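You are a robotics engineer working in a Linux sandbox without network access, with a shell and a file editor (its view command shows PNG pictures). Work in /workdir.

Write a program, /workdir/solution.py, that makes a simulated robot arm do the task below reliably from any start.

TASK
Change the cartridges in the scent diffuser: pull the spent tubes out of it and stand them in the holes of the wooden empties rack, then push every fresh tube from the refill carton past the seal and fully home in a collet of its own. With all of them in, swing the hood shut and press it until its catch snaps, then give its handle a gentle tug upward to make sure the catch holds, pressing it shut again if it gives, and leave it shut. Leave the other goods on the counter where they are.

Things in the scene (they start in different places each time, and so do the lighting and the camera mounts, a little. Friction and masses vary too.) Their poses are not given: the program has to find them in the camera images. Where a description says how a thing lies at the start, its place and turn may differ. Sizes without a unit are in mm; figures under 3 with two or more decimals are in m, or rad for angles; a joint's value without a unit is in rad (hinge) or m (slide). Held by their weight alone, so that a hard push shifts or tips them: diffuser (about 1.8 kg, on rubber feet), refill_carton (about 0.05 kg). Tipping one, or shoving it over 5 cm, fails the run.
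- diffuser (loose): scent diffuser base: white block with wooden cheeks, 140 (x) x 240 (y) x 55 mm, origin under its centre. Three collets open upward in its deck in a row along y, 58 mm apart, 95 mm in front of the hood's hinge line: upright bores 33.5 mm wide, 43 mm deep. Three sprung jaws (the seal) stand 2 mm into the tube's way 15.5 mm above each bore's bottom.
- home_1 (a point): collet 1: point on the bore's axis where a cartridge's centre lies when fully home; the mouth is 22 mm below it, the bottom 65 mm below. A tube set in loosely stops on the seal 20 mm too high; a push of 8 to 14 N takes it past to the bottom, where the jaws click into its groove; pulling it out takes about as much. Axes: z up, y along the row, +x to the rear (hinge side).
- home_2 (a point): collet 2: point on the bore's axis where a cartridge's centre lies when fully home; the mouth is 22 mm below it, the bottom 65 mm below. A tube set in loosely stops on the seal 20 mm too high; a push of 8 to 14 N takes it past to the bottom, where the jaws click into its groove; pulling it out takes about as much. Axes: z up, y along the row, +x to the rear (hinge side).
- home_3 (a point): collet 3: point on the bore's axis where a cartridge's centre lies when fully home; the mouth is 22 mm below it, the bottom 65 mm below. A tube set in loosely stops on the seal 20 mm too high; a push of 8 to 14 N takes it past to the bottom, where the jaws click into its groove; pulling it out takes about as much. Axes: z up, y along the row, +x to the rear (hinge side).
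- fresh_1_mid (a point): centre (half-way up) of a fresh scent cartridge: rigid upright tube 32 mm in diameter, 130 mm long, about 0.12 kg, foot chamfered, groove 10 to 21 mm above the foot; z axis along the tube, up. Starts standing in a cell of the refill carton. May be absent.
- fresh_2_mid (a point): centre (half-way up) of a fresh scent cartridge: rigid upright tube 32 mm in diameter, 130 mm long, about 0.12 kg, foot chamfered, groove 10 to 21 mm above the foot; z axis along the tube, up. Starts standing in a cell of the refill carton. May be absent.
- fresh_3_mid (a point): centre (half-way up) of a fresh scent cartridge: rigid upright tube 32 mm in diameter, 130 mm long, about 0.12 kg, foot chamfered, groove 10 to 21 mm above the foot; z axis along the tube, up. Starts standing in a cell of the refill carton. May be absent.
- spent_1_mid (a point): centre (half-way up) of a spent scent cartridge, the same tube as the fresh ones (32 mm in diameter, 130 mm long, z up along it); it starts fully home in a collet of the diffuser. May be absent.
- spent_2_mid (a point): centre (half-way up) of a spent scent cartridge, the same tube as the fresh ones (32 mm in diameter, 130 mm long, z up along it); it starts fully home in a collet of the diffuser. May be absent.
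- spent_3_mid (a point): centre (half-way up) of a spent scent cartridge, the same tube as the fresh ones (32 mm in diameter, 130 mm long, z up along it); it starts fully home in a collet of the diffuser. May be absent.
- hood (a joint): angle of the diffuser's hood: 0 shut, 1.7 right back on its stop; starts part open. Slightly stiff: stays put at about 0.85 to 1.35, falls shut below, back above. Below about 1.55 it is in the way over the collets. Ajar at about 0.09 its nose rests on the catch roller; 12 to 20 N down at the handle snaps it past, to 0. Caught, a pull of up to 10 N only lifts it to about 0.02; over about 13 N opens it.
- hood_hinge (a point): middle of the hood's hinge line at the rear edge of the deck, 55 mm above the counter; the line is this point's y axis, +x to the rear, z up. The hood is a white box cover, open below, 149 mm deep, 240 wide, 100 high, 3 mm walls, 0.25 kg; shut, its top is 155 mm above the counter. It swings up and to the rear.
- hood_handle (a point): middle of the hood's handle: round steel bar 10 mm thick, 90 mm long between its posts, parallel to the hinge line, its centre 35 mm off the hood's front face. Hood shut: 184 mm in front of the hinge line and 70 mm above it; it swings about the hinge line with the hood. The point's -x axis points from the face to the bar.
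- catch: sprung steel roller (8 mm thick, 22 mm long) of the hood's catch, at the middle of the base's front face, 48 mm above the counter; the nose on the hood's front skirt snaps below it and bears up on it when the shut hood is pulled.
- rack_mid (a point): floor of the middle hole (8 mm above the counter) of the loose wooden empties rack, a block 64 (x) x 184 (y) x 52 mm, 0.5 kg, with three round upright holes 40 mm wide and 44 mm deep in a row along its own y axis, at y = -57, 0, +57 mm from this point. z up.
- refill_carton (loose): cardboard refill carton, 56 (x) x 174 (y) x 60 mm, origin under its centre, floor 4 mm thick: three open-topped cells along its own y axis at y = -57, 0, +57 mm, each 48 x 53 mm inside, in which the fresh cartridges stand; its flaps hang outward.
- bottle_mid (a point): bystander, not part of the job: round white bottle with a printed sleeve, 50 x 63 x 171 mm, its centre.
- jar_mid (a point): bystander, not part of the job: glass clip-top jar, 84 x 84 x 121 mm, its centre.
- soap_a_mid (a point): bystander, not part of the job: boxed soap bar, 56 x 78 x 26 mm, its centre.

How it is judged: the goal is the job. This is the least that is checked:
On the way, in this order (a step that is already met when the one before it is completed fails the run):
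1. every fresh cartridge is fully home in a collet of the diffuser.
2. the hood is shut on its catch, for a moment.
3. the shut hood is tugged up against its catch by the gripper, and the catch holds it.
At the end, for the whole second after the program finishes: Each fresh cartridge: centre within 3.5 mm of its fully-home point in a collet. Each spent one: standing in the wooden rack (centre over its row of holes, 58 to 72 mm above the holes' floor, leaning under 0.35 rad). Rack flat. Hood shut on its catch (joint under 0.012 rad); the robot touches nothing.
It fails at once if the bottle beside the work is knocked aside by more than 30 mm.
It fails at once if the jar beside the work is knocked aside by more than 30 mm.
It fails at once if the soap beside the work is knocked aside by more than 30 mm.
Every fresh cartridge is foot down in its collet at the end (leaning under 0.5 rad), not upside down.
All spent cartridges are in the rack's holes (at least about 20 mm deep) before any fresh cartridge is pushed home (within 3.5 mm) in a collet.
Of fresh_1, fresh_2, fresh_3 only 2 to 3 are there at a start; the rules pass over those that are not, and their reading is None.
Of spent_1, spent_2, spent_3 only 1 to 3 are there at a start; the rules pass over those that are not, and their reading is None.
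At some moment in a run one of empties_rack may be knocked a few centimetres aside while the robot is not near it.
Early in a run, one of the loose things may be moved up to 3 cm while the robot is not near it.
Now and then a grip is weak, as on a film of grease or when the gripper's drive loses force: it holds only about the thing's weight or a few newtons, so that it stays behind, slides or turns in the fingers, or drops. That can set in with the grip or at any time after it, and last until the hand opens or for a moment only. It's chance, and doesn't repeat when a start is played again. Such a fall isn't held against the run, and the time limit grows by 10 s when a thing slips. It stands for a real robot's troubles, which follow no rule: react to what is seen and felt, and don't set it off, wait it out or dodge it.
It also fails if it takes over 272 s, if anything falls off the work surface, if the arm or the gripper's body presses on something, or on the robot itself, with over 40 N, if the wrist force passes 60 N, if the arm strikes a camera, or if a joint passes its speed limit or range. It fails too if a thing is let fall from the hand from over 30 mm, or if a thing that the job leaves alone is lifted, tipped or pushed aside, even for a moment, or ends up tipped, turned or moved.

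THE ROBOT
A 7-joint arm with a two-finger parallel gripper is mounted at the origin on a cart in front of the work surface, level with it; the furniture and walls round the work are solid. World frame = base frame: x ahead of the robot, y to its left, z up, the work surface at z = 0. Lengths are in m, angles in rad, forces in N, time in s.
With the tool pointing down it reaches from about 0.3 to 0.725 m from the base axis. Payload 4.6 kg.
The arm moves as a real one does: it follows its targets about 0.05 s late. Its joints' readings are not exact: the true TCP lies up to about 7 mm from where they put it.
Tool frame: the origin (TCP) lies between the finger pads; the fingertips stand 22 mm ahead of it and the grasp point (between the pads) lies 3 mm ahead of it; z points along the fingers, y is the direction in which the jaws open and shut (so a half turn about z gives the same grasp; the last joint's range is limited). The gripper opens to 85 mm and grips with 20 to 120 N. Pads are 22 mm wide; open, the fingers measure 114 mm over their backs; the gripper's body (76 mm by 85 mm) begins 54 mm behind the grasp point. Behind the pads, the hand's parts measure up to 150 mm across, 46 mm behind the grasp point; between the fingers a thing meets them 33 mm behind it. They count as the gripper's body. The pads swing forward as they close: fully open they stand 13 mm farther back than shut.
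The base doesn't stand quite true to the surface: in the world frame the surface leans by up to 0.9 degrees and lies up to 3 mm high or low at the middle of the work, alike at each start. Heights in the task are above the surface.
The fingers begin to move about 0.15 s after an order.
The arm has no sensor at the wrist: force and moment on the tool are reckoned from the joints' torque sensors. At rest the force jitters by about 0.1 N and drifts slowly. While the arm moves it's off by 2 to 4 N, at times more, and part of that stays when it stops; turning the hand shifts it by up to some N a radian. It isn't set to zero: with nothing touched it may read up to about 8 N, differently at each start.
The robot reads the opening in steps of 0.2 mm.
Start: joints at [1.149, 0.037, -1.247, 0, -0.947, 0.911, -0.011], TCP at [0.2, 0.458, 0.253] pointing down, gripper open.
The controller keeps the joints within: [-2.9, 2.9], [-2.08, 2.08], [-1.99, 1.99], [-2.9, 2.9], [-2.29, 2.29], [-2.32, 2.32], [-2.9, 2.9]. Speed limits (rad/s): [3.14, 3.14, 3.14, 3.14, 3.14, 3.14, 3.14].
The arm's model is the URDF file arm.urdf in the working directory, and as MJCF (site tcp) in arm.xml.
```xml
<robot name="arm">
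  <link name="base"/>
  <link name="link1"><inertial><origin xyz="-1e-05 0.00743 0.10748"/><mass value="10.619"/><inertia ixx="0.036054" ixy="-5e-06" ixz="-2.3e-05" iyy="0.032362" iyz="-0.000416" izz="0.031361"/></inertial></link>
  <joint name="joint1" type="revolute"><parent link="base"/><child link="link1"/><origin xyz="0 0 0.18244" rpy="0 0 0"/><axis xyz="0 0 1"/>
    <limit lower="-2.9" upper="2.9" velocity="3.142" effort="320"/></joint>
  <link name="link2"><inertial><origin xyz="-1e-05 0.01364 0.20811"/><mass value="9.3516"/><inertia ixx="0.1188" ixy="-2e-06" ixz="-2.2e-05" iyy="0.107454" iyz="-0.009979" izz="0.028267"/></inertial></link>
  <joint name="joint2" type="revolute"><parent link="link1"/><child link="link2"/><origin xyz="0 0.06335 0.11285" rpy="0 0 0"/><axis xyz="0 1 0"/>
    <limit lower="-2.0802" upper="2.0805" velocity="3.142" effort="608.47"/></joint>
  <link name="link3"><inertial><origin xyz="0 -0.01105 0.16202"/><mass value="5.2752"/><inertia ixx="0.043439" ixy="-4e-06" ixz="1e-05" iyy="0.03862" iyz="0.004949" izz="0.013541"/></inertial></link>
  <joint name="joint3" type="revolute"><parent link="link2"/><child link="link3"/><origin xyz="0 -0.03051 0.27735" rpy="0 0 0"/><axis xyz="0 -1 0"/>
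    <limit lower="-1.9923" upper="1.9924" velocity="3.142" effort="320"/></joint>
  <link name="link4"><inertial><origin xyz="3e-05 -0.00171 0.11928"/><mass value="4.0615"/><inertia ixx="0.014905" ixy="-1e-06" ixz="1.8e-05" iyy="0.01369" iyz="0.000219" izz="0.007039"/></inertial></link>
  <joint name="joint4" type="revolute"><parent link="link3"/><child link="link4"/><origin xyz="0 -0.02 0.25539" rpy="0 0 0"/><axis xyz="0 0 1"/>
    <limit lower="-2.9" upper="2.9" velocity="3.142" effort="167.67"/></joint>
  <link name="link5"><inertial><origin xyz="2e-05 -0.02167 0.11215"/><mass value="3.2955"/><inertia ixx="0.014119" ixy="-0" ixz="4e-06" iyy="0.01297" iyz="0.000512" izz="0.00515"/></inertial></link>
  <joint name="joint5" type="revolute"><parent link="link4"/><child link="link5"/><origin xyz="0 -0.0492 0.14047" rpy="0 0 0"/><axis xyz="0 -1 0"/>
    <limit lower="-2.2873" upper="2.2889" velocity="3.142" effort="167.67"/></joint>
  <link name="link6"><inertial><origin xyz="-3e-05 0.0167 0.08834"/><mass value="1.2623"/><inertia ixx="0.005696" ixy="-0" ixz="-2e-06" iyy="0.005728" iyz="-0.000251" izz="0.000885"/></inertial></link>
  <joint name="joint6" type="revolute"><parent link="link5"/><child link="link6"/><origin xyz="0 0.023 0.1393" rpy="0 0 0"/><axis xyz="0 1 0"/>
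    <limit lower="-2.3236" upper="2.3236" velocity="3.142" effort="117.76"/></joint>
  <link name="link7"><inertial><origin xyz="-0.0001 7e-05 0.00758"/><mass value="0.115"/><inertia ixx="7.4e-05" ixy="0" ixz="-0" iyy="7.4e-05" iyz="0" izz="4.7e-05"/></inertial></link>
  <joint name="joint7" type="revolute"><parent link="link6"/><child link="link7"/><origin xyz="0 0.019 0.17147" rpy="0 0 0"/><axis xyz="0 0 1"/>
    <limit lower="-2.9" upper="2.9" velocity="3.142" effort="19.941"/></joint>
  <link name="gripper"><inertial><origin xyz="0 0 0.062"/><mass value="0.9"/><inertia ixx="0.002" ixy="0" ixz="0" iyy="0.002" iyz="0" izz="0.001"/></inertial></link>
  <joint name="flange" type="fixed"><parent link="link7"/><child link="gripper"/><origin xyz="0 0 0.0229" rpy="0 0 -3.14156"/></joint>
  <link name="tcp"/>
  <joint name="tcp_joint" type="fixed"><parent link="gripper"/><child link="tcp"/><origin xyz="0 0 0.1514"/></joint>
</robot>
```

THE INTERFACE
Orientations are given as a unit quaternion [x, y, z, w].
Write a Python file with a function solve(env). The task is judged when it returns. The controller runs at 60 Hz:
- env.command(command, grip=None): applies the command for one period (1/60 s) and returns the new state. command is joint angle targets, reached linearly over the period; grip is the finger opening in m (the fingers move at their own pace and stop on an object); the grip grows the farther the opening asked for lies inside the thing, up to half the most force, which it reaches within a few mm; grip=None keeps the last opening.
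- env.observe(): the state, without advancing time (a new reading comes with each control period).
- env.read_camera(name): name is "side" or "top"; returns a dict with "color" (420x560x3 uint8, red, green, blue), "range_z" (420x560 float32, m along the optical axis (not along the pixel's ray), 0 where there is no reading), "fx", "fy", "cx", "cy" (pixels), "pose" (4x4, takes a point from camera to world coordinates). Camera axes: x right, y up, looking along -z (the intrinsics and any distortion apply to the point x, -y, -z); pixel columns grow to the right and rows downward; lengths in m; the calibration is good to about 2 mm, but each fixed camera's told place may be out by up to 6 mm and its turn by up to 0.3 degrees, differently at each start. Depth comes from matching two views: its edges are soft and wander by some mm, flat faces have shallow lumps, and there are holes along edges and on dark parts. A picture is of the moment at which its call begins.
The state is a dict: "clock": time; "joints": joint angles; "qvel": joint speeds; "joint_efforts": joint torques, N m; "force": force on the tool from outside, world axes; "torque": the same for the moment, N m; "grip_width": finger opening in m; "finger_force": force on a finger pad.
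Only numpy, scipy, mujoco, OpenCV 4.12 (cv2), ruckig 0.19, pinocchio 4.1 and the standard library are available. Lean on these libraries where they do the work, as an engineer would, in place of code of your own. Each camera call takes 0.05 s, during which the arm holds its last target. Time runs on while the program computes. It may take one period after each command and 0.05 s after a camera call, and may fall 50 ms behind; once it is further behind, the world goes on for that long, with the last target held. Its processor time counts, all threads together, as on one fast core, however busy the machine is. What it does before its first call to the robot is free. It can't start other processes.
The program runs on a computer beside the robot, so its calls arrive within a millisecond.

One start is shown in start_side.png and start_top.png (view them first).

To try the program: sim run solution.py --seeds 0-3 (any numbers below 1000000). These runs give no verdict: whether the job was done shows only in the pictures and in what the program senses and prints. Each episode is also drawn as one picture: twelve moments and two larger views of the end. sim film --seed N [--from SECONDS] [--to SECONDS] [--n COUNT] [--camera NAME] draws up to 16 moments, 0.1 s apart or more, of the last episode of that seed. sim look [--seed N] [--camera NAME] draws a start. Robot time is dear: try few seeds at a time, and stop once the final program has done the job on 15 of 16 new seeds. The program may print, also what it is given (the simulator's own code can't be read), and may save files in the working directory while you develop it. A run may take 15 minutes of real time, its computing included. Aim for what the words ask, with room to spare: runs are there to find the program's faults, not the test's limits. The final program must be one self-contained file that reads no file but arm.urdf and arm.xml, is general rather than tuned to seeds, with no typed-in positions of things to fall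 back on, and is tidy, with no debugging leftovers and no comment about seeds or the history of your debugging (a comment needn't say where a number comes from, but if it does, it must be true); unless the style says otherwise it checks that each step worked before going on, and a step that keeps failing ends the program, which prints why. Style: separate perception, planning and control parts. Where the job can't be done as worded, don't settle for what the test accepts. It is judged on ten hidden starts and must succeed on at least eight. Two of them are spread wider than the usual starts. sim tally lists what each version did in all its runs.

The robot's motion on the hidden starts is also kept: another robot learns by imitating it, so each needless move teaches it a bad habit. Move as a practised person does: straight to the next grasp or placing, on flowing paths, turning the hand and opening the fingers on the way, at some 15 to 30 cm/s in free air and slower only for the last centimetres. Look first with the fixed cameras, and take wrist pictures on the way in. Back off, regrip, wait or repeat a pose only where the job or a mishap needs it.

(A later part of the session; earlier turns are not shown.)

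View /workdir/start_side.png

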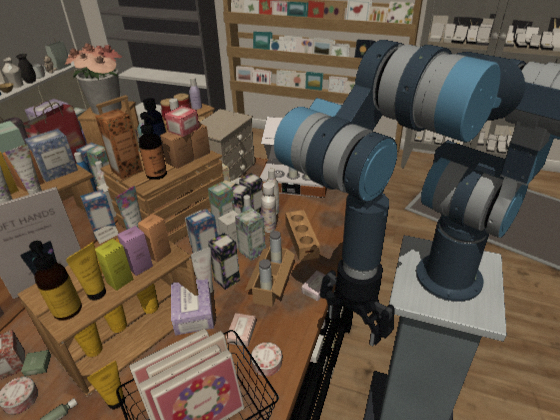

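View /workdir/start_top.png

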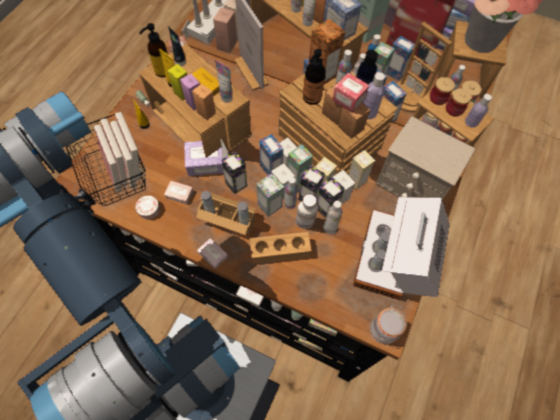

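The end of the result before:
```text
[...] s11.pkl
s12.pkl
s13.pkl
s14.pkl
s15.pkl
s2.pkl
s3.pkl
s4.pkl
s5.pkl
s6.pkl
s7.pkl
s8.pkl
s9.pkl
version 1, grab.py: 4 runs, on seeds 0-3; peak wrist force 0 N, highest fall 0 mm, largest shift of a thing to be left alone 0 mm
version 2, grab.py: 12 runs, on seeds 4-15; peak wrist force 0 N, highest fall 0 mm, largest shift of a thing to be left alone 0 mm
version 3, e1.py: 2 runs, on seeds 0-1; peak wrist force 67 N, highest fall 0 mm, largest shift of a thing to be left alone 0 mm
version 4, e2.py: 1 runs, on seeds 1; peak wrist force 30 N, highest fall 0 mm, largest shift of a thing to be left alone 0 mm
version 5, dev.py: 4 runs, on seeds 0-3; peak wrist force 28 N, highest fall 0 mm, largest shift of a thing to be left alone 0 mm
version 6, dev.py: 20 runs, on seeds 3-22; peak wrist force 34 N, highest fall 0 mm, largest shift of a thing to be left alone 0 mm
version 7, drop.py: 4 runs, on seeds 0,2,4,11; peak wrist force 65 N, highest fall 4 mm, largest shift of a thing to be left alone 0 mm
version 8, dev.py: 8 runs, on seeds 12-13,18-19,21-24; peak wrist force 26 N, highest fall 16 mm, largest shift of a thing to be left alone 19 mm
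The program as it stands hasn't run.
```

```bash
cd /workdir && grep -E "^seed|peaks" log_e.txt; sed -n 878,906p solution.py; cat pl.py w.py; ls -la data | head -40; ulimit -f; ls pics | tail -50
```

```bash
cd /workdir && cat > lastpic.py <<'E'
from off import *
ims=[]
for n in sys.argv[1:]:
    r=L(n)
    ls=list(looks(r))
    P,pics,t=ls[-1]
    for p in pics:
        c=p.project(P.hole(1)+0.07*S.UP).astype(int)
        c=np.clip(c,[60,60],[500,360])
        ims.append(overlay(p,[S.standing_tube_outline(P.hole(i),p.eye) for i in P.racked],(c[0]-60,c[1]-60,c[0]+60,c[1]+60),3))
cv2.imwrite('pics/a.png',tile(ims,4))
E
python lastpic.py e_21 b_7 b_5 e_18 e_12 e_13
```

```text
seed 12: ran (47.05 s, 0.55 s of it while the program computed)
  peaks (forces smoothed over 0.04 s; joint_speed as a share of its limit): {'wrist_N': 25.52, 'joint_speed': 0.54}
seed 13: ran (39.75 s, 0.42 s of it while the program computed)
  peaks (forces smoothed over 0.04 s; joint_speed as a share of its limit): {'wrist_N': 22.72, 'joint_speed': 0.42}
seed 18: ran (58.42 s, 0.63 s of it while the program computed)
  peaks (forces smoothed over 0.04 s; joint_speed as a share of its limit): {'wrist_N': 23.2, 'joint_speed': 0.52}
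seed 19: ran (66.72 s, 0.8 s of it while the program computed)
  peaks (forces smoothed over 0.04 s; joint_speed as a share of its limit): {'wrist_N': 21.77, 'joint_speed': 0.41}
seed 21: ran (53.63 s, 0.5 s of it while the program computed)
  peaks (forces smoothed over 0.04 s; joint_speed as a share of its limit): {'wrist_N': 24.15, 'joint_speed': 0.49}
seed 22: ran (51.29 s, 0.59 s of it while the program computed)
  peaks (forces smoothed over 0.04 s; joint_speed as a share of its limit): {'wrist_N': 20.72, 'joint_speed': 0.46}
seed 23: stopped at 67.08 s: the program stopped with an error, or used up its computing time (67.08 s, 0.64 s of it while the program computed)
  peaks (forces smoothed over 0.04 s; joint_speed as a share of its limit): {'wrist_N': 23.82, 'joint_speed': 0.37}
seed 24: stopped at 71.44 s: the program stopped with an error, or used up its computing time (71.44 s, 0.49 s of it while the program computed)
  peaks (forces smoothed over 0.04 s; joint_speed as a share of its limit): {'wrist_N': 21.14, 'joint_speed': 0.28}
seed 12 drawn, picture: /workdir/pics/film_55_12.png
seed 13 drawn, picture: /workdir/pics/film_55_13.png
seed 18 drawn, picture: /workdir/pics/film_55_18.png
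seed 19 drawn, picture: /workdir/pics/film_55_19.png
seed 21 drawn, picture: /workdir/pics/film_55_21.png
seed 22 drawn, picture: /workdir/pics/film_55_22.png
seed 23 drawn, picture: /workdir/pics/film_55_23.png
seed 24 drawn, picture: /workdir/pics/film_55_24.png
    gain = 2 * acceleration * way
    squared = np.minimum.accumulate(squared - gain) + gain
    squared = np.minimum.accumulate((squared + gain)[::-1])[::-1] - gain
    speed = np.sqrt(np.maximum(squared, 0))
    times = np.r_[0, np.cumsum(2 * np.diff(way) / np.maximum(speed[1:] + speed[:-1], 1e-6))]
    ticks = np.arange(-3 * DT, times[-1] + 8 * DT, DT)
    covered = np.interp(ticks, times, way) + end_speed * np.maximum(ticks - times[-1], 0)
    covered = gaussian_filter1d(covered, 2.0, mode="nearest", truncate=2.0)
    return np.minimum(covered[:np.searchsorted(covered, way[-1] - 1e-6) + 1], way[-1])


class Path:
    """Hand poses along a rounded polyline, one for each control period."""

    SPEED, SIDEWAYS = 0.28, 1.6                      # m/s, m/s^2
    METRIC = np.array([1, 1, 1, 0.15, 0.3, 0.3])     # turns count as way, too
    STEP = 0.001

    def __init__(self, corners, rounding=0.022, slow_start=(), slow_end=(), end_speed=0.0):
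        """slow_start and slow_end are (length, speed) pairs, counted from that end of the path."""
        corners = np.array(corners)
        way = self._way(corners)
        poses = self._at(np.linspace(0, way[-1], max(5, round(way[-1] / self.STEP))), way, corners)
        pad = round(4 * rounding / self.STEP) + 1
        poses = np.pad(poses, ((pad, pad), (0, 0)), "reflect", reflect_type="odd")
        poses = gaussian_filter1d(poses, rounding / self.STEP, axis=0)[pad:-pad]
        way = self._way(poses)
        bend = np.linalg.norm(np.gradient(np.gradient(poses[:, :3], way, axis=0), way, axis=0), axis=1)
        limit = np.minimum(self.SPEED, np.sqrt(self.SIDEWAYS / np.maximum(bend, 1e-6)))
import numpy as np,cv2,pickle,mujoco
M=mujoco.MjModel.from_xml_path('/workdir/arm.xml');D=mujoco.MjData(M)
def fk(q):
    D.qpos[:]=q;mujoco.mj_kinematics(M,D);return D.site_xpos[0].copy(),D.site_xmat[0].reshape(3,3).copy()
def L(n):
    r=pickle.load(open(f'/workdir/data/{n}.pkl','rb'));l=r['log']
    for k in l[0][2]: r[k]=np.array([x[2][k] for x in l])
    r['qc']=np.array([x[0] for x in l]);r['pc']=np.array([fk(q)[0] for q in r['qc']]);r['p']=np.array([fk(q)[0] for q in r['joints']]);return r
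def plot(t,rows,fn,t0=None,t1=None,W=1700,H=230):
    k=(t>=(t0 or t[0]))&(t<=(t1 or t[-1]));t=t[k];out=[]
    for name,y in rows:
        y=np.array(y)[k].reshape(len(t),-1);im=np.full((H,W,3),255,np.uint8);lo,hi=y.min(),y.max()+1e-9
        X=lambda t_:60+(t_-t[0])/(t[-1]-t[0])*(W-70);Y=lambda v:H-18-(v-lo)/(hi-lo)*(H-30)
        def tk(a,b,n):
            s=10**np.floor(np.log10((b-a)/n));s*=next(m for m in(1,2,5,10) if (b-a)/(s*m)<=n);return np.arange(np.ceil(a/s)*s,b,s)
        for v in tk(lo,hi,8): cv2.line(im,(60,int(Y(v))),(W,int(Y(v))),(225,)*3);cv2.putText(im,f'{v:.4g}',(2,int(Y(v))+4),0,.4,(0,0,0))
        for v in tk(t[0],t[-1],30): cv2.line(im,(int(X(v)),0),(int(X(v)),H-18),(225,)*3);cv2.putText(im,f'{v:.4g}',(int(X(v))-8,H-4),0,.4,(0,0,0))
        for i in range(y.shape[1]): cv2.polylines(im,[np.c_[X(t),Y(y[:,i])].astype(np.int32)],False,[(0,0,220),(0,160,0),(220,0,0),(0,160,200),(200,0,200),(160,160,0),(0,0,0)][i],1,cv2.LINE_AA)
        cv2.putText(im,name,(70,14),0,.5,(0,0,0));out.append(im)
    cv2.imwrite(fn,np.vstack(out))
from pl import *
import sys
r=L(sys.argv[1]);t0,t1=(float(sys.argv[2]),float(sys.argv[3])) if len(sys.argv)>2 else (None,None)
v=np.linalg.norm(np.gradient(r['p'],r['clock'],axis=0),axis=1)
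plot(r['clock'],[('F',r['force']),('speed',v),('z',1e3*np.c_[r['p'][:,2],r['pc'][:,2]]),('qd',r['qvel']),('w,ff',np.c_[r['grip_width']*1e3,r['finger_force']])],sys.argv[4] if len(sys.argv)>4 else 'pics/a.png',t0,t1,W=1900)
total 1134172
drwxr-xr-x 2 agent agent     4096 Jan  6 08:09 .
drwxr-xr-x 4 agent agent     4096 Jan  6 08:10 ..
-rw-r--r-- 1 agent agent 31185561 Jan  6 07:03 b_10.pkl
-rw-r--r-- 1 agent agent 44984885 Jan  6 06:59 b_3.pkl
-rw-r--r-- 1 agent agent 37997841 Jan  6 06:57 b_4.pkl
-rw-r--r-- 1 agent agent 31054028 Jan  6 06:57 b_5.pkl
-rw-r--r-- 1 agent agent 27542070 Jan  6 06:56 b_6.pkl
-rw-r--r-- 1 agent agent 41658679 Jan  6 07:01 b_7.pkl
-rw-r--r-- 1 agent agent 32757200 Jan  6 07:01 b_8.pkl
-rw-r--r-- 1 agent agent 32856665 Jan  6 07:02 b_9.pkl
-rw-r--r-- 1 agent agent 30683965 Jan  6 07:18 c_11.pkl
-rw-r--r-- 1 agent agent 20340353 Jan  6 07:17 c_12.pkl
-rw-r--r-- 1 agent agent 20303079 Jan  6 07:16 c_13.pkl
-rw-r--r-- 1 agent agent 37735476 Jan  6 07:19 c_14.pkl
-rw-r--r-- 1 agent agent 33968913 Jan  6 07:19 c_15.pkl
-rw-r--r-- 1 agent agent 46211784 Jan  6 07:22 c_16.pkl
-rw-r--r-- 1 agent agent 46294340 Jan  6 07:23 c_17.pkl
-rw-r--r-- 1 agent agent  4954944 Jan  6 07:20 c_18.pkl
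-rw-r--r-- 1 agent agent 13717977 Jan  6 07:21 c_19.pkl
-rw-r--r-- 1 agent agent 48001089 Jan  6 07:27 c_20.pkl
-rw-r--r-- 1 agent agent 25566247 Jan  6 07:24 c_21.pkl
-rw-r--r-- 1 agent agent 23791030 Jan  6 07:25 c_22.pkl
-rw-r--r-- 1 agent agent 27816454 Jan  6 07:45 d_0.pkl
-rw-r--r-- 1 agent agent 10235953 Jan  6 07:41 d_11.pkl
-rw-r--r-- 1 agent agent 27828694 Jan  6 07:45 d_2.pkl
-rw-r--r-- 1 agent agent 10323687 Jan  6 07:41 d_4.pkl
-rw-r--r-- 1 agent agent 44361245 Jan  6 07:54 e_12.pkl
-rw-r--r-- 1 agent agent 37529789 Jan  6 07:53 e_13.pkl
-rw-r--r-- 1 agent agent 54638820 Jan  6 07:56 e_18.pkl
-rw-r--r-- 1 agent agent 61499663 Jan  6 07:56 e_19.pkl
-rw-r--r-- 1 agent agent 52836225 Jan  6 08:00 e_21.pkl
-rw-r--r-- 1 agent agent 44489773 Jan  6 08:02 e_22.pkl
-rw-r--r-- 1 agent agent     4602 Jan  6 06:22 res.pkl
-rw-r--r-- 1 agent agent  9880978 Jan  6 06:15 s0.pkl
-rw-r--r-- 1 agent agent  9880978 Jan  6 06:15 s1.pkl
-rw-r--r-- 1 agent agent  9880978 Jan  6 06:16 s10.pkl
-rw-r--r-- 1 agent agent  9880978 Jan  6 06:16 s11.pkl
-rw-r--r-- 1 agent agent  9880978 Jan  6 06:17 s12.pkl
-rw-r--r-- 1 agent agent  9880978 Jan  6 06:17 s13.pkl
unlimited
a.png
a1.png
a2.png
a3.png
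b.png
c.png
film_18_0.png
film_18_1.png
film_19_1.png
film_23_0.png
film_23_1.png
film_23_2.png
film_23_3.png
film_31_10.png
film_31_3.png
film_31_4.png
film_31_5.png
film_31_6.png
film_31_7.png
film_31_8.png
film_31_9.png
film_43_11.png
film_43_12.png
film_43_13.png
film_43_14.png
film_43_15.png
film_43_16.png
film_43_17.png
film_43_19.png
film_43_20.png
film_43_21.png
film_43_22.png
film_47_0.png
film_47_11.png
film_47_2.png
film_47_4.png
film_55_12.png
film_55_13.png
film_55_18.png
film_55_19.png
film_55_21.png
film_55_22.png
film_55_23.png
film_55_24.png
look_2.png
m_side0.png
m_side1.png
m_top0.png
m_top1.png
part_0_0.png
```

View /workdir/pics/a.png

View /workdir/pics/film_55_18.png

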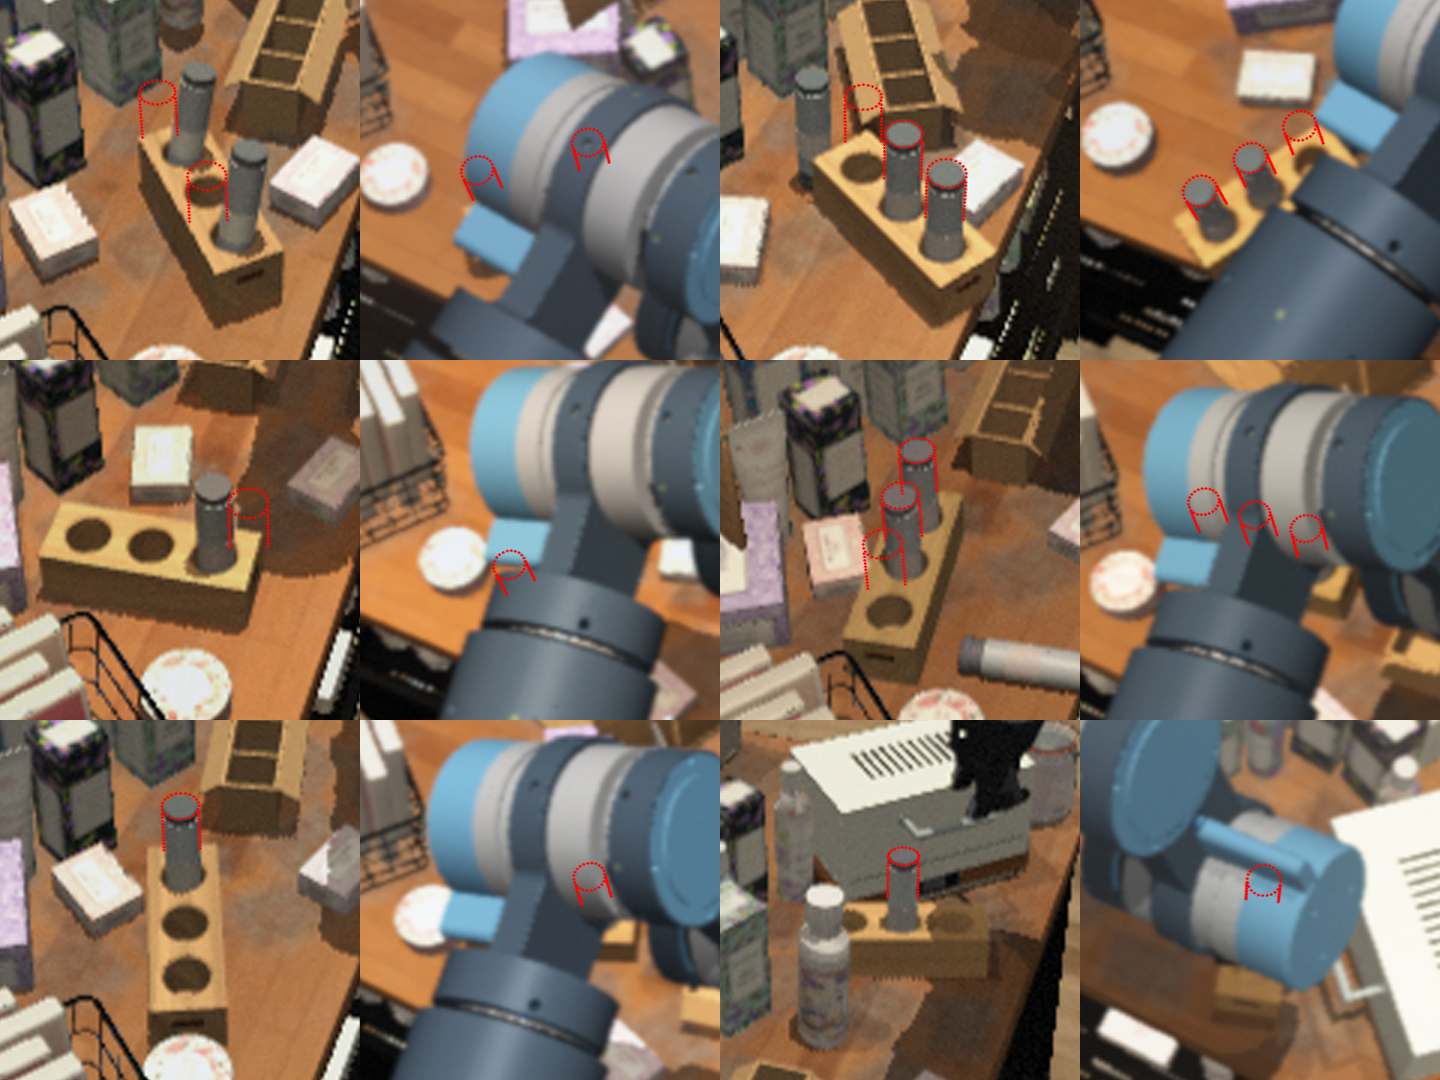

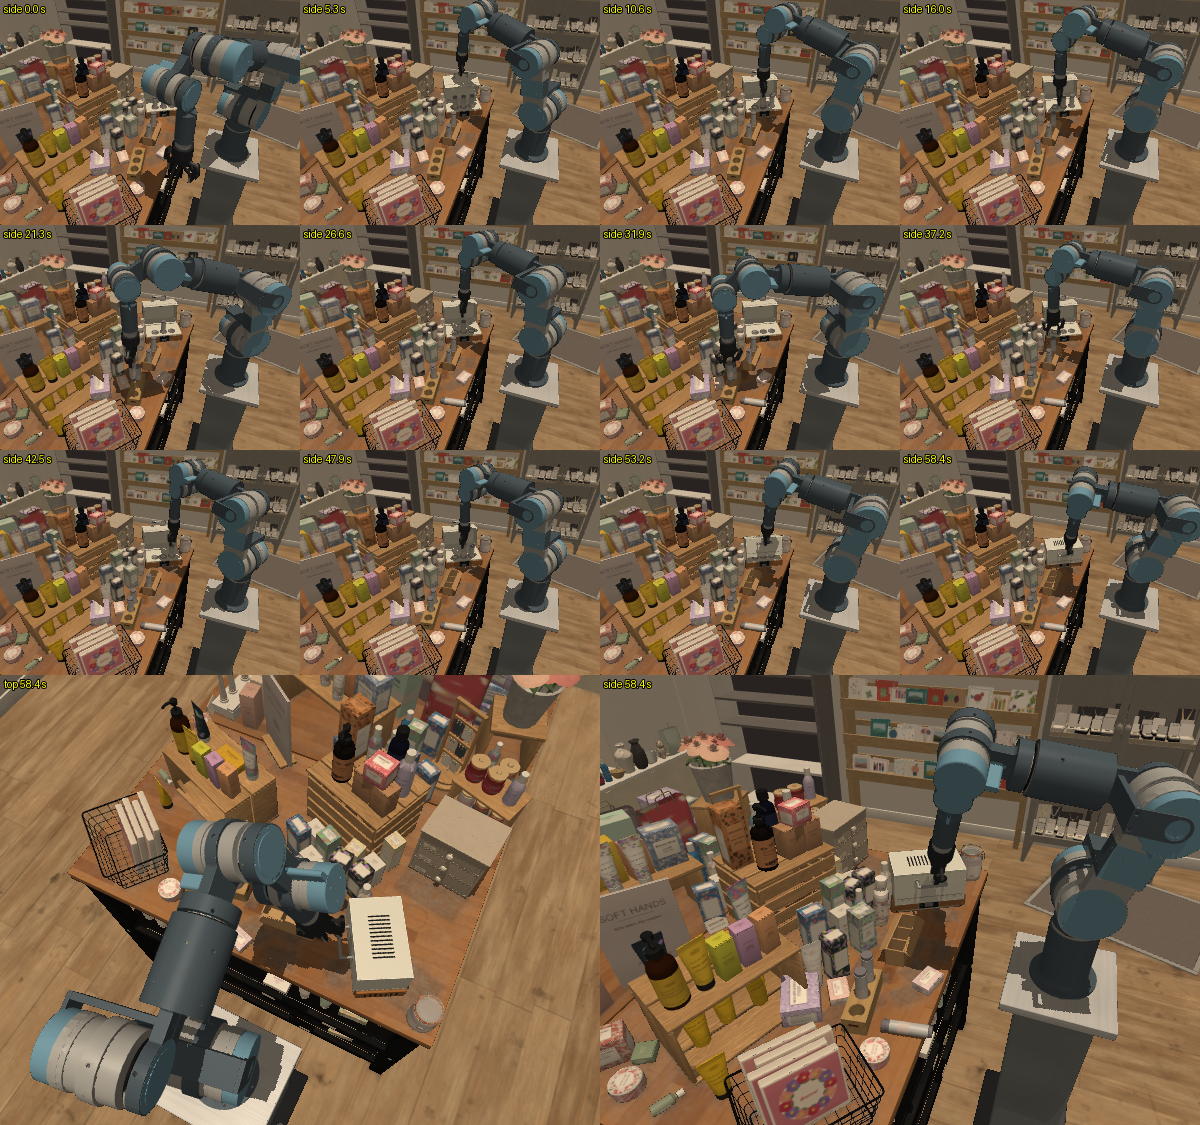

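```bash
cd /workdir && awk '/^seed 23/,/^seed 23 drawn/' log_e.txt | cut -c1-170 | head -120; df -h . | tail -1; cat slips.py
```

```text
seed 23: stopped at 67.08 s: the program stopped with an error, or used up its computing time (67.08 s, 0.64 s of it while the program computed)
  peaks (forces smoothed over 0.04 s; joint_speed as a share of its limit): {'wrist_N': 23.82, 'joint_speed': 0.37}
  printed:
    Traceback (most recent call last):
      File "/workdir/dev.py", line 36, in solve
        finally: env.save()
                 ~~~~~~~~^^
      File "/workdir/rec.py", line 12, in save
        pickle.dump(dict(log=s.log,pics=s.pics,notes=s.notes),open(f'/workdir/data/r_{s.id}.pkl','wb')); print('HASH',s.id)
        ~~~~~~~~~~~^^^^^^^^^^^^^^^^^^^^^^^^^^^^^^^^^^^^^^^^^^^^^^^^^^^^^^^^^^^^^^^^^^^^^^^^^^^^^^^^^^^^
    OSError: [Errno 27] File too large
      0.24 see_hood cpu43 1.23
      0.38 check_collets cpu2 {0, 1, 2}
      0.00 survey cpu1993 ({0, 1, 2}, {0, 1, 2}, array([ 529.7, -299. , -813.7, 1262.5]))
      5.61 swing cpu147 (True, np.float64(1.645), array([0.4, 0. , 0.5]))
      6.67 see_hood cpu75 1.65
      6.67 check_collets cpu3 {0, 1, 2}
           fuse diffuser [-0.2  1.6 -0.5] True
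     12.06 lower cpu159 -1.0
     13.49 check_collets cpu4 {0, 2}
    gripping a spent cartridge: the fingers missed the tube
     17.49 see_hood cpu89 1.71
     17.64 check_collets cpu10 {0, 2}
           fuse diffuser [ 0.1  0.8 -0.5] True
     22.41 lower cpu185 -0.9
     23.84 check_collets cpu1 {0}
           fuse diffuser [ 0.   0.6 -0.4] True
     30.06 lower cpu172 -0.6
     31.46 check_collets cpu2 set()
     37.49 lower cpu265 6.3
     46.58 lower cpu261 -0.1
           fuse diffuser [0.3 1.3 0.1] True
    the grip is weak: taking a new one
     52.49 lower cpu1 None
     56.89 lower cpu246 0.8
           fuse diffuser [ 1.5  0.8 -0.8] True
     61.59 swing cpu404 (True, np.float64(0.14), array([ 1.4, -1.8,  3.7]))
     63.56 press cpu210 (True, np.float64(-0.022), array([ 0.8, -1.5,  4. ]))
     64.71 tug cpu232 (np.True_, np.float64(-0.017), array([ 0.1, -1.5,  4.2]))
     67.08 see_hood cpu93 0.0
    done: 3 taken out, 3 put in, hood shut and tested
seed 24: stopped at 71.44 s: the program stopped with an error, or used up its computing time (71.44 s, 0.49 s of it while the program computed)
  peaks (forces smoothed over 0.04 s; joint_speed as a share of its limit): {'wrist_N': 21.14, 'joint_speed': 0.28}
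  printed:
    Traceback (most recent call last):
      File "/workdir/dev.py", line 36, in solve
        finally: env.save()
                 ~~~~~~~~^^
      File "/workdir/rec.py", line 12, in save
        pickle.dump(dict(log=s.log,pics=s.pics,notes=s.notes),open(f'/workdir/data/r_{s.id}.pkl','wb')); print('HASH',s.id)
        ~~~~~~~~~~~^^^^^^^^^^^^^^^^^^^^^^^^^^^^^^^^^^^^^^^^^^^^^^^^^^^^^^^^^^^^^^^^^^^^^^^^^^^^^^^^^^^^
    OSError: [Errno 27] File too large
      0.27 see_hood cpu42 1.215
      0.38 check_collets cpu3 {0, 1, 2}
      0.00 survey cpu2047 ({0, 1, 2}, {0, 1, 2}, array([  535.2,  -324.4, -1058.9,  1234.2]))
      5.74 swing cpu159 (True, np.float64(1.645), array([ 0.3, -0.7,  1.2]))
      6.86 see_hood cpu75 1.65
      6.86 check_collets cpu3 {0, 1, 2}
    gripping a spent cartridge: the fingers missed the tube
     11.31 see_hood cpu79 1.695
     11.46 check_collets cpu11 {0, 1, 2}
           fuse diffuser [ 0.5  2.5 -0.7] True
     16.02 lower cpu176 -1.5
     17.49 check_collets cpu3 {0, 1}
           fuse diffuser [-0.1  1.1 -0.6] True
     23.86 lower cpu195 -1.6
     25.32 check_collets cpu4 {0}
           fuse diffuser [ 0.2  0.9 -0.6] True
    the grip is weak: taking a new one
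     28.61 lower cpu2 None
     32.94 lower cpu194 -0.0
     34.33 check_collets cpu3 set()
     40.48 lower cpu226 0.9
           fuse diffuser [ 0.5  1.9 -0.9] True
     50.83 lower cpu266 5.0
     61.04 lower cpu238 0.0
           fuse diffuser [ 1.9  1.9 -0. ] True
     65.86 swing cpu337 (True, np.float64(0.14), array([ 0. , -1.6,  5.5]))
     67.83 press cpu195 (True, np.float64(-0.022), array([-0.6, -1.3,  5.8]))
     68.97 tug cpu229 (np.True_, np.float64(-0.016), array([-1.3, -1. ,  6. ]))
     71.44 see_hood cpu74 0.0
    done: 3 taken out, 3 put in, hood shut and tested
seed 12 drawn, picture: /workdir/pics/film_55_12.png
seed 13 drawn, picture: /workdir/pics/film_55_13.png
seed 18 drawn, picture: /workdir/pics/film_55_18.png
seed 19 drawn, picture: /workdir/pics/film_55_19.png
seed 21 drawn, picture: /workdir/pics/film_55_21.png
seed 22 drawn, picture: /workdir/pics/film_55_22.png
seed 23 drawn, picture: /workdir/pics/film_55_23.png
/dev/vda        252G  3.8G   78G   5% /
from pl import *
import sys,glob
for f in sorted(glob.glob(f'data/{sys.argv[1]}_*.pkl')):
    n=f[5:-4]
    try:r=L(n)
    except IndexError: continue
    g=np.array([l[1] for l in r['log']]);ff=r['finger_force'];t=r['clock']
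    for cmd,lo,hi in((.022,50,50),(.0083,15,18)):
        h=abs(g-cmd)<1e-6;on=False;ev=None
        for i in range(len(g)):
            if not h[i]:
                if ev: print(n,cmd,'weak',round(ev[0],2),'to release',round(t[i],2),'min',round(min(ev[1]),1),'med',round(np.median(ev[1]),1))
                on=False;ev=None;continue
            if ff[i]>hi:
                on=True
                if ev: print(n,cmd,'weak',round(ev[0],2),round(t[i],2),'min',round(min(ev[1]),1))
                ev=None
            elif on and ff[i]<lo:
                ev=ev or (t[i],[]);ev[1].append(ff[i])
```

```bash
cd /workdir && cp solution.py v2.py && cat > p1.py <<'E'
import ed
from ed import rep,cut,save
cut('    def check_collets(self','    def find_stray','''    @staticmethod
    def _holds_tube(pictures, seat, play=0.0):
        """Whether depth shows a tube standing at seat, give or take play; None if the place is hidden."""
        votes = []
        for picture in pictures:
            toward = unit((picture.eye - seat) * [1, 1, 0])
            face = seat + TUBE_RADIUS * toward + np.linspace(0.085, 0.12, 6)[:, None] * UP
            gaps = picture.above(face + np.array([-play, 0, play])[:, None, None] * np.cross(UP, toward)).max(0)
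            votes += [gap > -0.028 for gap in gaps if gap < 0.025]
        return bool(np.mean(votes) > 0.5) if len(votes) >= 3 else None

    def check_collets(self, pictures):
        """Note which collets hold a tube; one that is hidden keeps its state."""
        for i in range(3):
            holds = self._holds_tube(pictures, self.collet(i))
            if holds is not None:
                (self.loaded.add if holds else self.loaded.discard)(i)

    def missing_from_rack(self, pictures):
        """The holes in which a tube was left, but which are seen to be empty."""
        if not self.see_rack(pictures):
            return set()
        return {i for i in self.racked if self._holds_tube(pictures, self.hole(i), play=0.008) is False}

''')
rep('''    def heights(self, without=None, hood=True):
        """Height map of everything, but for the tube that stands at `without`."""''','''    def heights(self, without=None, hood=True, knock=0.0):
        """Height map of everything but the tube that stands at `without`; the rack's tubes are widened by knock."""''')
rep('''        for corners in solids:
            inside''','''        if knock:
            solids += [arc(self.see.hole(i) + TUBE_LENGTH * UP, TUBE_RADIUS + knock, 12)[:, 0] for i in self.see.racked]
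        for corners in solids:
            inside''')
rep('''    def route(self, start, way_out, goal, way_in, hang=None):
        """Corners from start to goal: straight out, over or round what is in between, and straight in."""
        heights = self.heights()''','''    def route(self, start, way_out, goal, way_in, hang=None, knock=0.0):
        """Corners from start to goal: straight out, over or round what is in between, and straight in.

        hang is the length of a held tube below the TCP, knock how far the rack may have been moved unseen."""
        heights = self.heights(knock=knock)''')
rep('''        return self.state["finger_force"] > 5 and abs(self.state["grip_width"] - width) < 0.004
''','''        held_apart = self.state["finger_force"] > 5 or self.state["grip_width"] > final + 0.004
        return held_apart and abs(self.state["grip_width"] - width) < 0.004
''')
rep('''    def travel(self, goal, way_in, opening=None, in_hole=0.0, **pace):
        hang = None if self.hand.held_width is None else self.belief["held"][1]
        corners = self.plan.route(self.hand.here(), self.way_out, goal, way_in, hang)''','''    def travel(self, goal, way_in, opening=None, in_hole=0.0, knock=0.03, **pace):
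        hang = None if self.hand.held_width is None else self.belief["held"][1]
        corners = self.plan.route(self.hand.here(), self.way_out, goal, way_in, hang, knock)''')
rep('''    def take_fresh(self, _):
        see = self.see
        cell, pose''','''    def take_fresh(self, again):
        see = self.see

        def look(pictures):
            see.see_hand(pictures)
            if not see.loaded and see.missing_from_rack(pictures):
                raise Mishap("a spent cartridge is not in the rack")

        if again and not see.loaded:
            for hole in see.missing_from_rack(see.take("side", "top")):
                see.racked.discard(hole)
                self.attempt("standing a spent cartridge in the rack", self.to_rack)
        cell, pose''')
rep('''self.TUBE_OPENING, 0.003, see.see_hand, CARTON_Z - CARTON_FLOOR)''','''self.TUBE_OPENING, 0.003, look, CARTON_Z - CARTON_FLOOR)''')
rep('''        for _ in range(self.TRIES):
            try:
                self.way_out = way_out''','''        for _ in range(self.REGRIPS):
            try:
                self.way_out = way_out''')
rep("    TRIES = 4\n","    TRIES, REGRIPS = 4, 6\n")
rep('''        Returns whether the tube has borne the push, and has not slid instead."""''','''        Returns the height over the hole's floor at which the tube bore the push, or None if it slid instead."""''')
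rep('''                    raise
                return False
            if left is None or left < depth - 0.007:
                return left is not None''','''                    raise
                return None
            if left is None or left < depth - 0.007:
                return left''')
cut('    def to_rack(self','    def approach(self','''    def choose_hole(self, came_from):
        """The end holes are filled first, and of those the far one if more tubes are to follow."""
        see = self.see
        toward = 2 * self.belief["rack"][:2] - came_from[:2] if see.loaded else came_from
        return self.choose({i: see.hole(i) for i in {0, 2} - see.racked or {1}}, self.RACK_OPENING, toward)

    def rack_moved(self, came_from):
        """Look at the rack from the held tube's place over it; returns whether it has been knocked aside."""
        see = self.see
        before, pictures = see.hole(0), see.take("side")
        see.see_hand(pictures)
        if not see.see_rack(pictures):
            print("the rack is not where it was: making way for the cameras")
            self.way_out = 0.03 * UP
            self.travel(np.r_[came_from[:2], max(came_from[2], 0.22), self.hand.pose[3:]], np.zeros(3))
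            if not see.see_rack(see.take("side", "top")):
                raise Mishap("the rack is not seen")
        return np.linalg.norm(see.hole(0) - before) > 0.008

    def to_rack(self, _):
        see, hand, depth = self.see, self.hand, self.RACK_DEPTH
        if hand.held_width is None and not self.retrieve(spent=True):
            return
        came_from = shifted(hand.here(), self.way_out)
        hole, pose = self.choose_hole(came_from)

        def over_hole(height):
            return self.over(see.hole(hole), pose, height)

        # The rack may be knocked aside until the hand is near it. So it is looked at from just over the hole,
        # and before that from over its tubes if the way down leads between them.
        low = depth + 0.014
        if hole == 1:
            self.carry(lambda: over_hole(TUBE_LENGTH + 0.015), 0.01 * UP, sealed=True)
            self.rack_moved(came_from)
            hole, pose = self.choose_hole(came_from)
            self.approach(over_hole(low), lambda: self.travel(over_hole(low), 0.02 * UP, knock=0.0))
        else:
            self.approach(over_hole(low), lambda: self.carry(lambda: over_hole(low), 0.03 * UP, sealed=True))
        if self.rack_moved(came_from):
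            hole, pose = self.choose_hole(came_from)
        entry = over_hole(depth + self.ENTRY)
        self.approach(entry, lambda: self.travel(entry, 0.008 * UP, knock=0.0, slow_end=[(0.015, 0.07)], end_speed=0.035))
        left = self.insert(entry, depth, self.RACK_SPEEDS, push=5, overrun=0.025, snug=0.0, pitch=0.009)
        if left is not None and abs(left) < 0.004 and not hand.slid:
            see.feel_foot(hand.state["joints"], lambda: see.hole(hole), "rack", [0.004, 0.004, 0.001])
        elif hand.held_width is not None:
            see.see_rack(see.take("side"))
            if np.linalg.norm((see.hole(hole) - self.belief.foot(hand.state["joints"]))[:2]) > 0.012:
                raise Mishap("the tube has come down beside its hole")
        see.racked.add(hole)
        hand.set_fingers(self.RACK_OPENING)
        pictures = see.take("top", "side")
        see.see_hand(pictures[:1])
        see.check_collets(pictures[:1])
        see.see_carton(pictures)
        hand.finish_opening()
        self.way_out = 0.055 * UP

''')
rep("TUBE_OPENING, HANDLE_OPENING = 0.056, 0.036","TUBE_OPENING, RACK_OPENING, HANDLE_OPENING = 0.056, 0.050, 0.036")
rep('''        if not self.insert(entry(), depth, self.COLLET_SPEEDS, self.HOME_PUSH, overrun=0.006, snug=depth - 0.001, pitch=0.006):
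''','''        left = self.insert(entry(), depth, self.COLLET_SPEEDS, self.HOME_PUSH, overrun=0.006, snug=depth - 0.001, pitch=0.006)
        if left is None:
''')
save()
E
python p1.py
cat > rec.py <<'E'
import numpy as np, pickle, hashlib
class Rec:
    def __init__(s,env): s.env=env; s.log=[]; s.pics=[]; s.id=None; s.notes=[]
    def command(s,q,grip=None):
        st=s.env.command(q,grip); s.log.append((np.array(q),grip,st)); return st
    def observe(s): return s.env.observe()
    def read_camera(s,n):
        st=s.env.observe(); c=s.env.read_camera(n); s.pics.append((n,st,c))
        if s.id is None: s.id=hashlib.md5(c['pose'].tobytes()).hexdigest()[:6]
        return c
    def save(s):
        b=memoryview(pickle.dumps(dict(log=s.log,pics=s.pics,notes=s.notes)));N=40_000_000
        for i in range(0,len(b),N): open(f'/workdir/data/r_{s.id}.part{i//N}','wb').write(b[i:i+N])
        print('HASH',s.id)
E
cat > run.sh <<'E'
#!/bin/bash
sim run $1 --seeds $2 > log_$3.txt 2>&1
awk -v t=$3 '/^seed/{s=$2;gsub(":","",s)} /HASH/{print "cat data/r_"$NF".part* > data/"t"_"s".pkl; rm data/r_"$NF".part*"}' log_$3.txt | sh
E
cat > t_miss.py <<'E'
from off import *
import glob
for f in sorted(glob.glob('data/[bce]_*.pkl')):
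    n=f[5:-4]
    try: r=L(n)
    except Exception: continue
    out=[]
    for P,pics,t in looks(r):
        if len(pics)!=2 or not P.racked or not P.fresh: continue
        hp=P.belief.hand(pics[0].joints)[0]
        if min(np.linalg.norm((hp-P.fresh_foot(c))[:2]) for c in P.fresh)>0.01: continue
        b=P.belief['rack'].copy();t0=time.process_time()
        seen=P.see_rack(pics);dt=time.process_time()-t0
        out.append((round(t),int(seen),round(np.linalg.norm(P.belief['rack'][:2]-b[:2])*1e3),[P._holds_tube(pics,P.hole(i),0.008) for i in P.racked],round(dt*1e3)))
    print(n,out)
E
python t_miss.py | grep -v "has been"
```

```text
b_10 []
b_3 []
b_4 []
b_5 []
b_6 []
b_7 []
b_8 []
b_9 []
c_11 [(30, 1, 1, [True, True, True], 984)]
c_12 [(17, 1, 1, [True], 146)]
c_13 [(15, 1, 0, [True], 178)]
c_14 [(38, 1, 0, [True, True, True], 157), (45, 1, 0, [True, True, True], 182)]
c_15 [(17, 1, 0, [True], 154), (23, 1, 0, [True], 203), (30, 1, 0, [True], 256)]
c_16 [(25, 1, 0, [True, True], 238), (32, 1, 0, [True, True], 219), (40, 1, 0, [True, True], 218)]
c_17 [(23, 1, 20, [True, True], 890), (31, 1, 20, [True, True], 994), (41, 1, 20, [True, True], 864)]
c_19 []
c_20 [(37, 1, 0, [True, True, True], 145), (44, 1, 0, [True, True, True], 991)]
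c_21 [(25, 1, 0, [True, True], 142)]
c_22 [(22, 1, 0, [True], 125)]
e_12 [(17, 1, 1, [True], 129), (24, 1, 0, [True], 164), (33, 1, 0, [True], 182)]
e_13 [(15, 1, 0, [True], 148), (25, 1, 0, [True], 175)]
e_18 [(38, 1, 0, [True, True, False], 130), (44, 1, 0, [True, True, False], 173)]
e_19 [(38, 1, 0, [True, True, True], 188), (45, 1, 0, [True, True, True], 251), (52, 1, 0, [True, True, True], 207)]
e_21 [(26, 1, 0, [True, True], 132), (33, 1, 0, [True, True], 175), (39, 1, 25, [True, True], 1028)]
e_22 [(19, 1, 0, [True], 207), (30, 1, 0, [True], 214), (37, 1, 0, [True], 221)]
```

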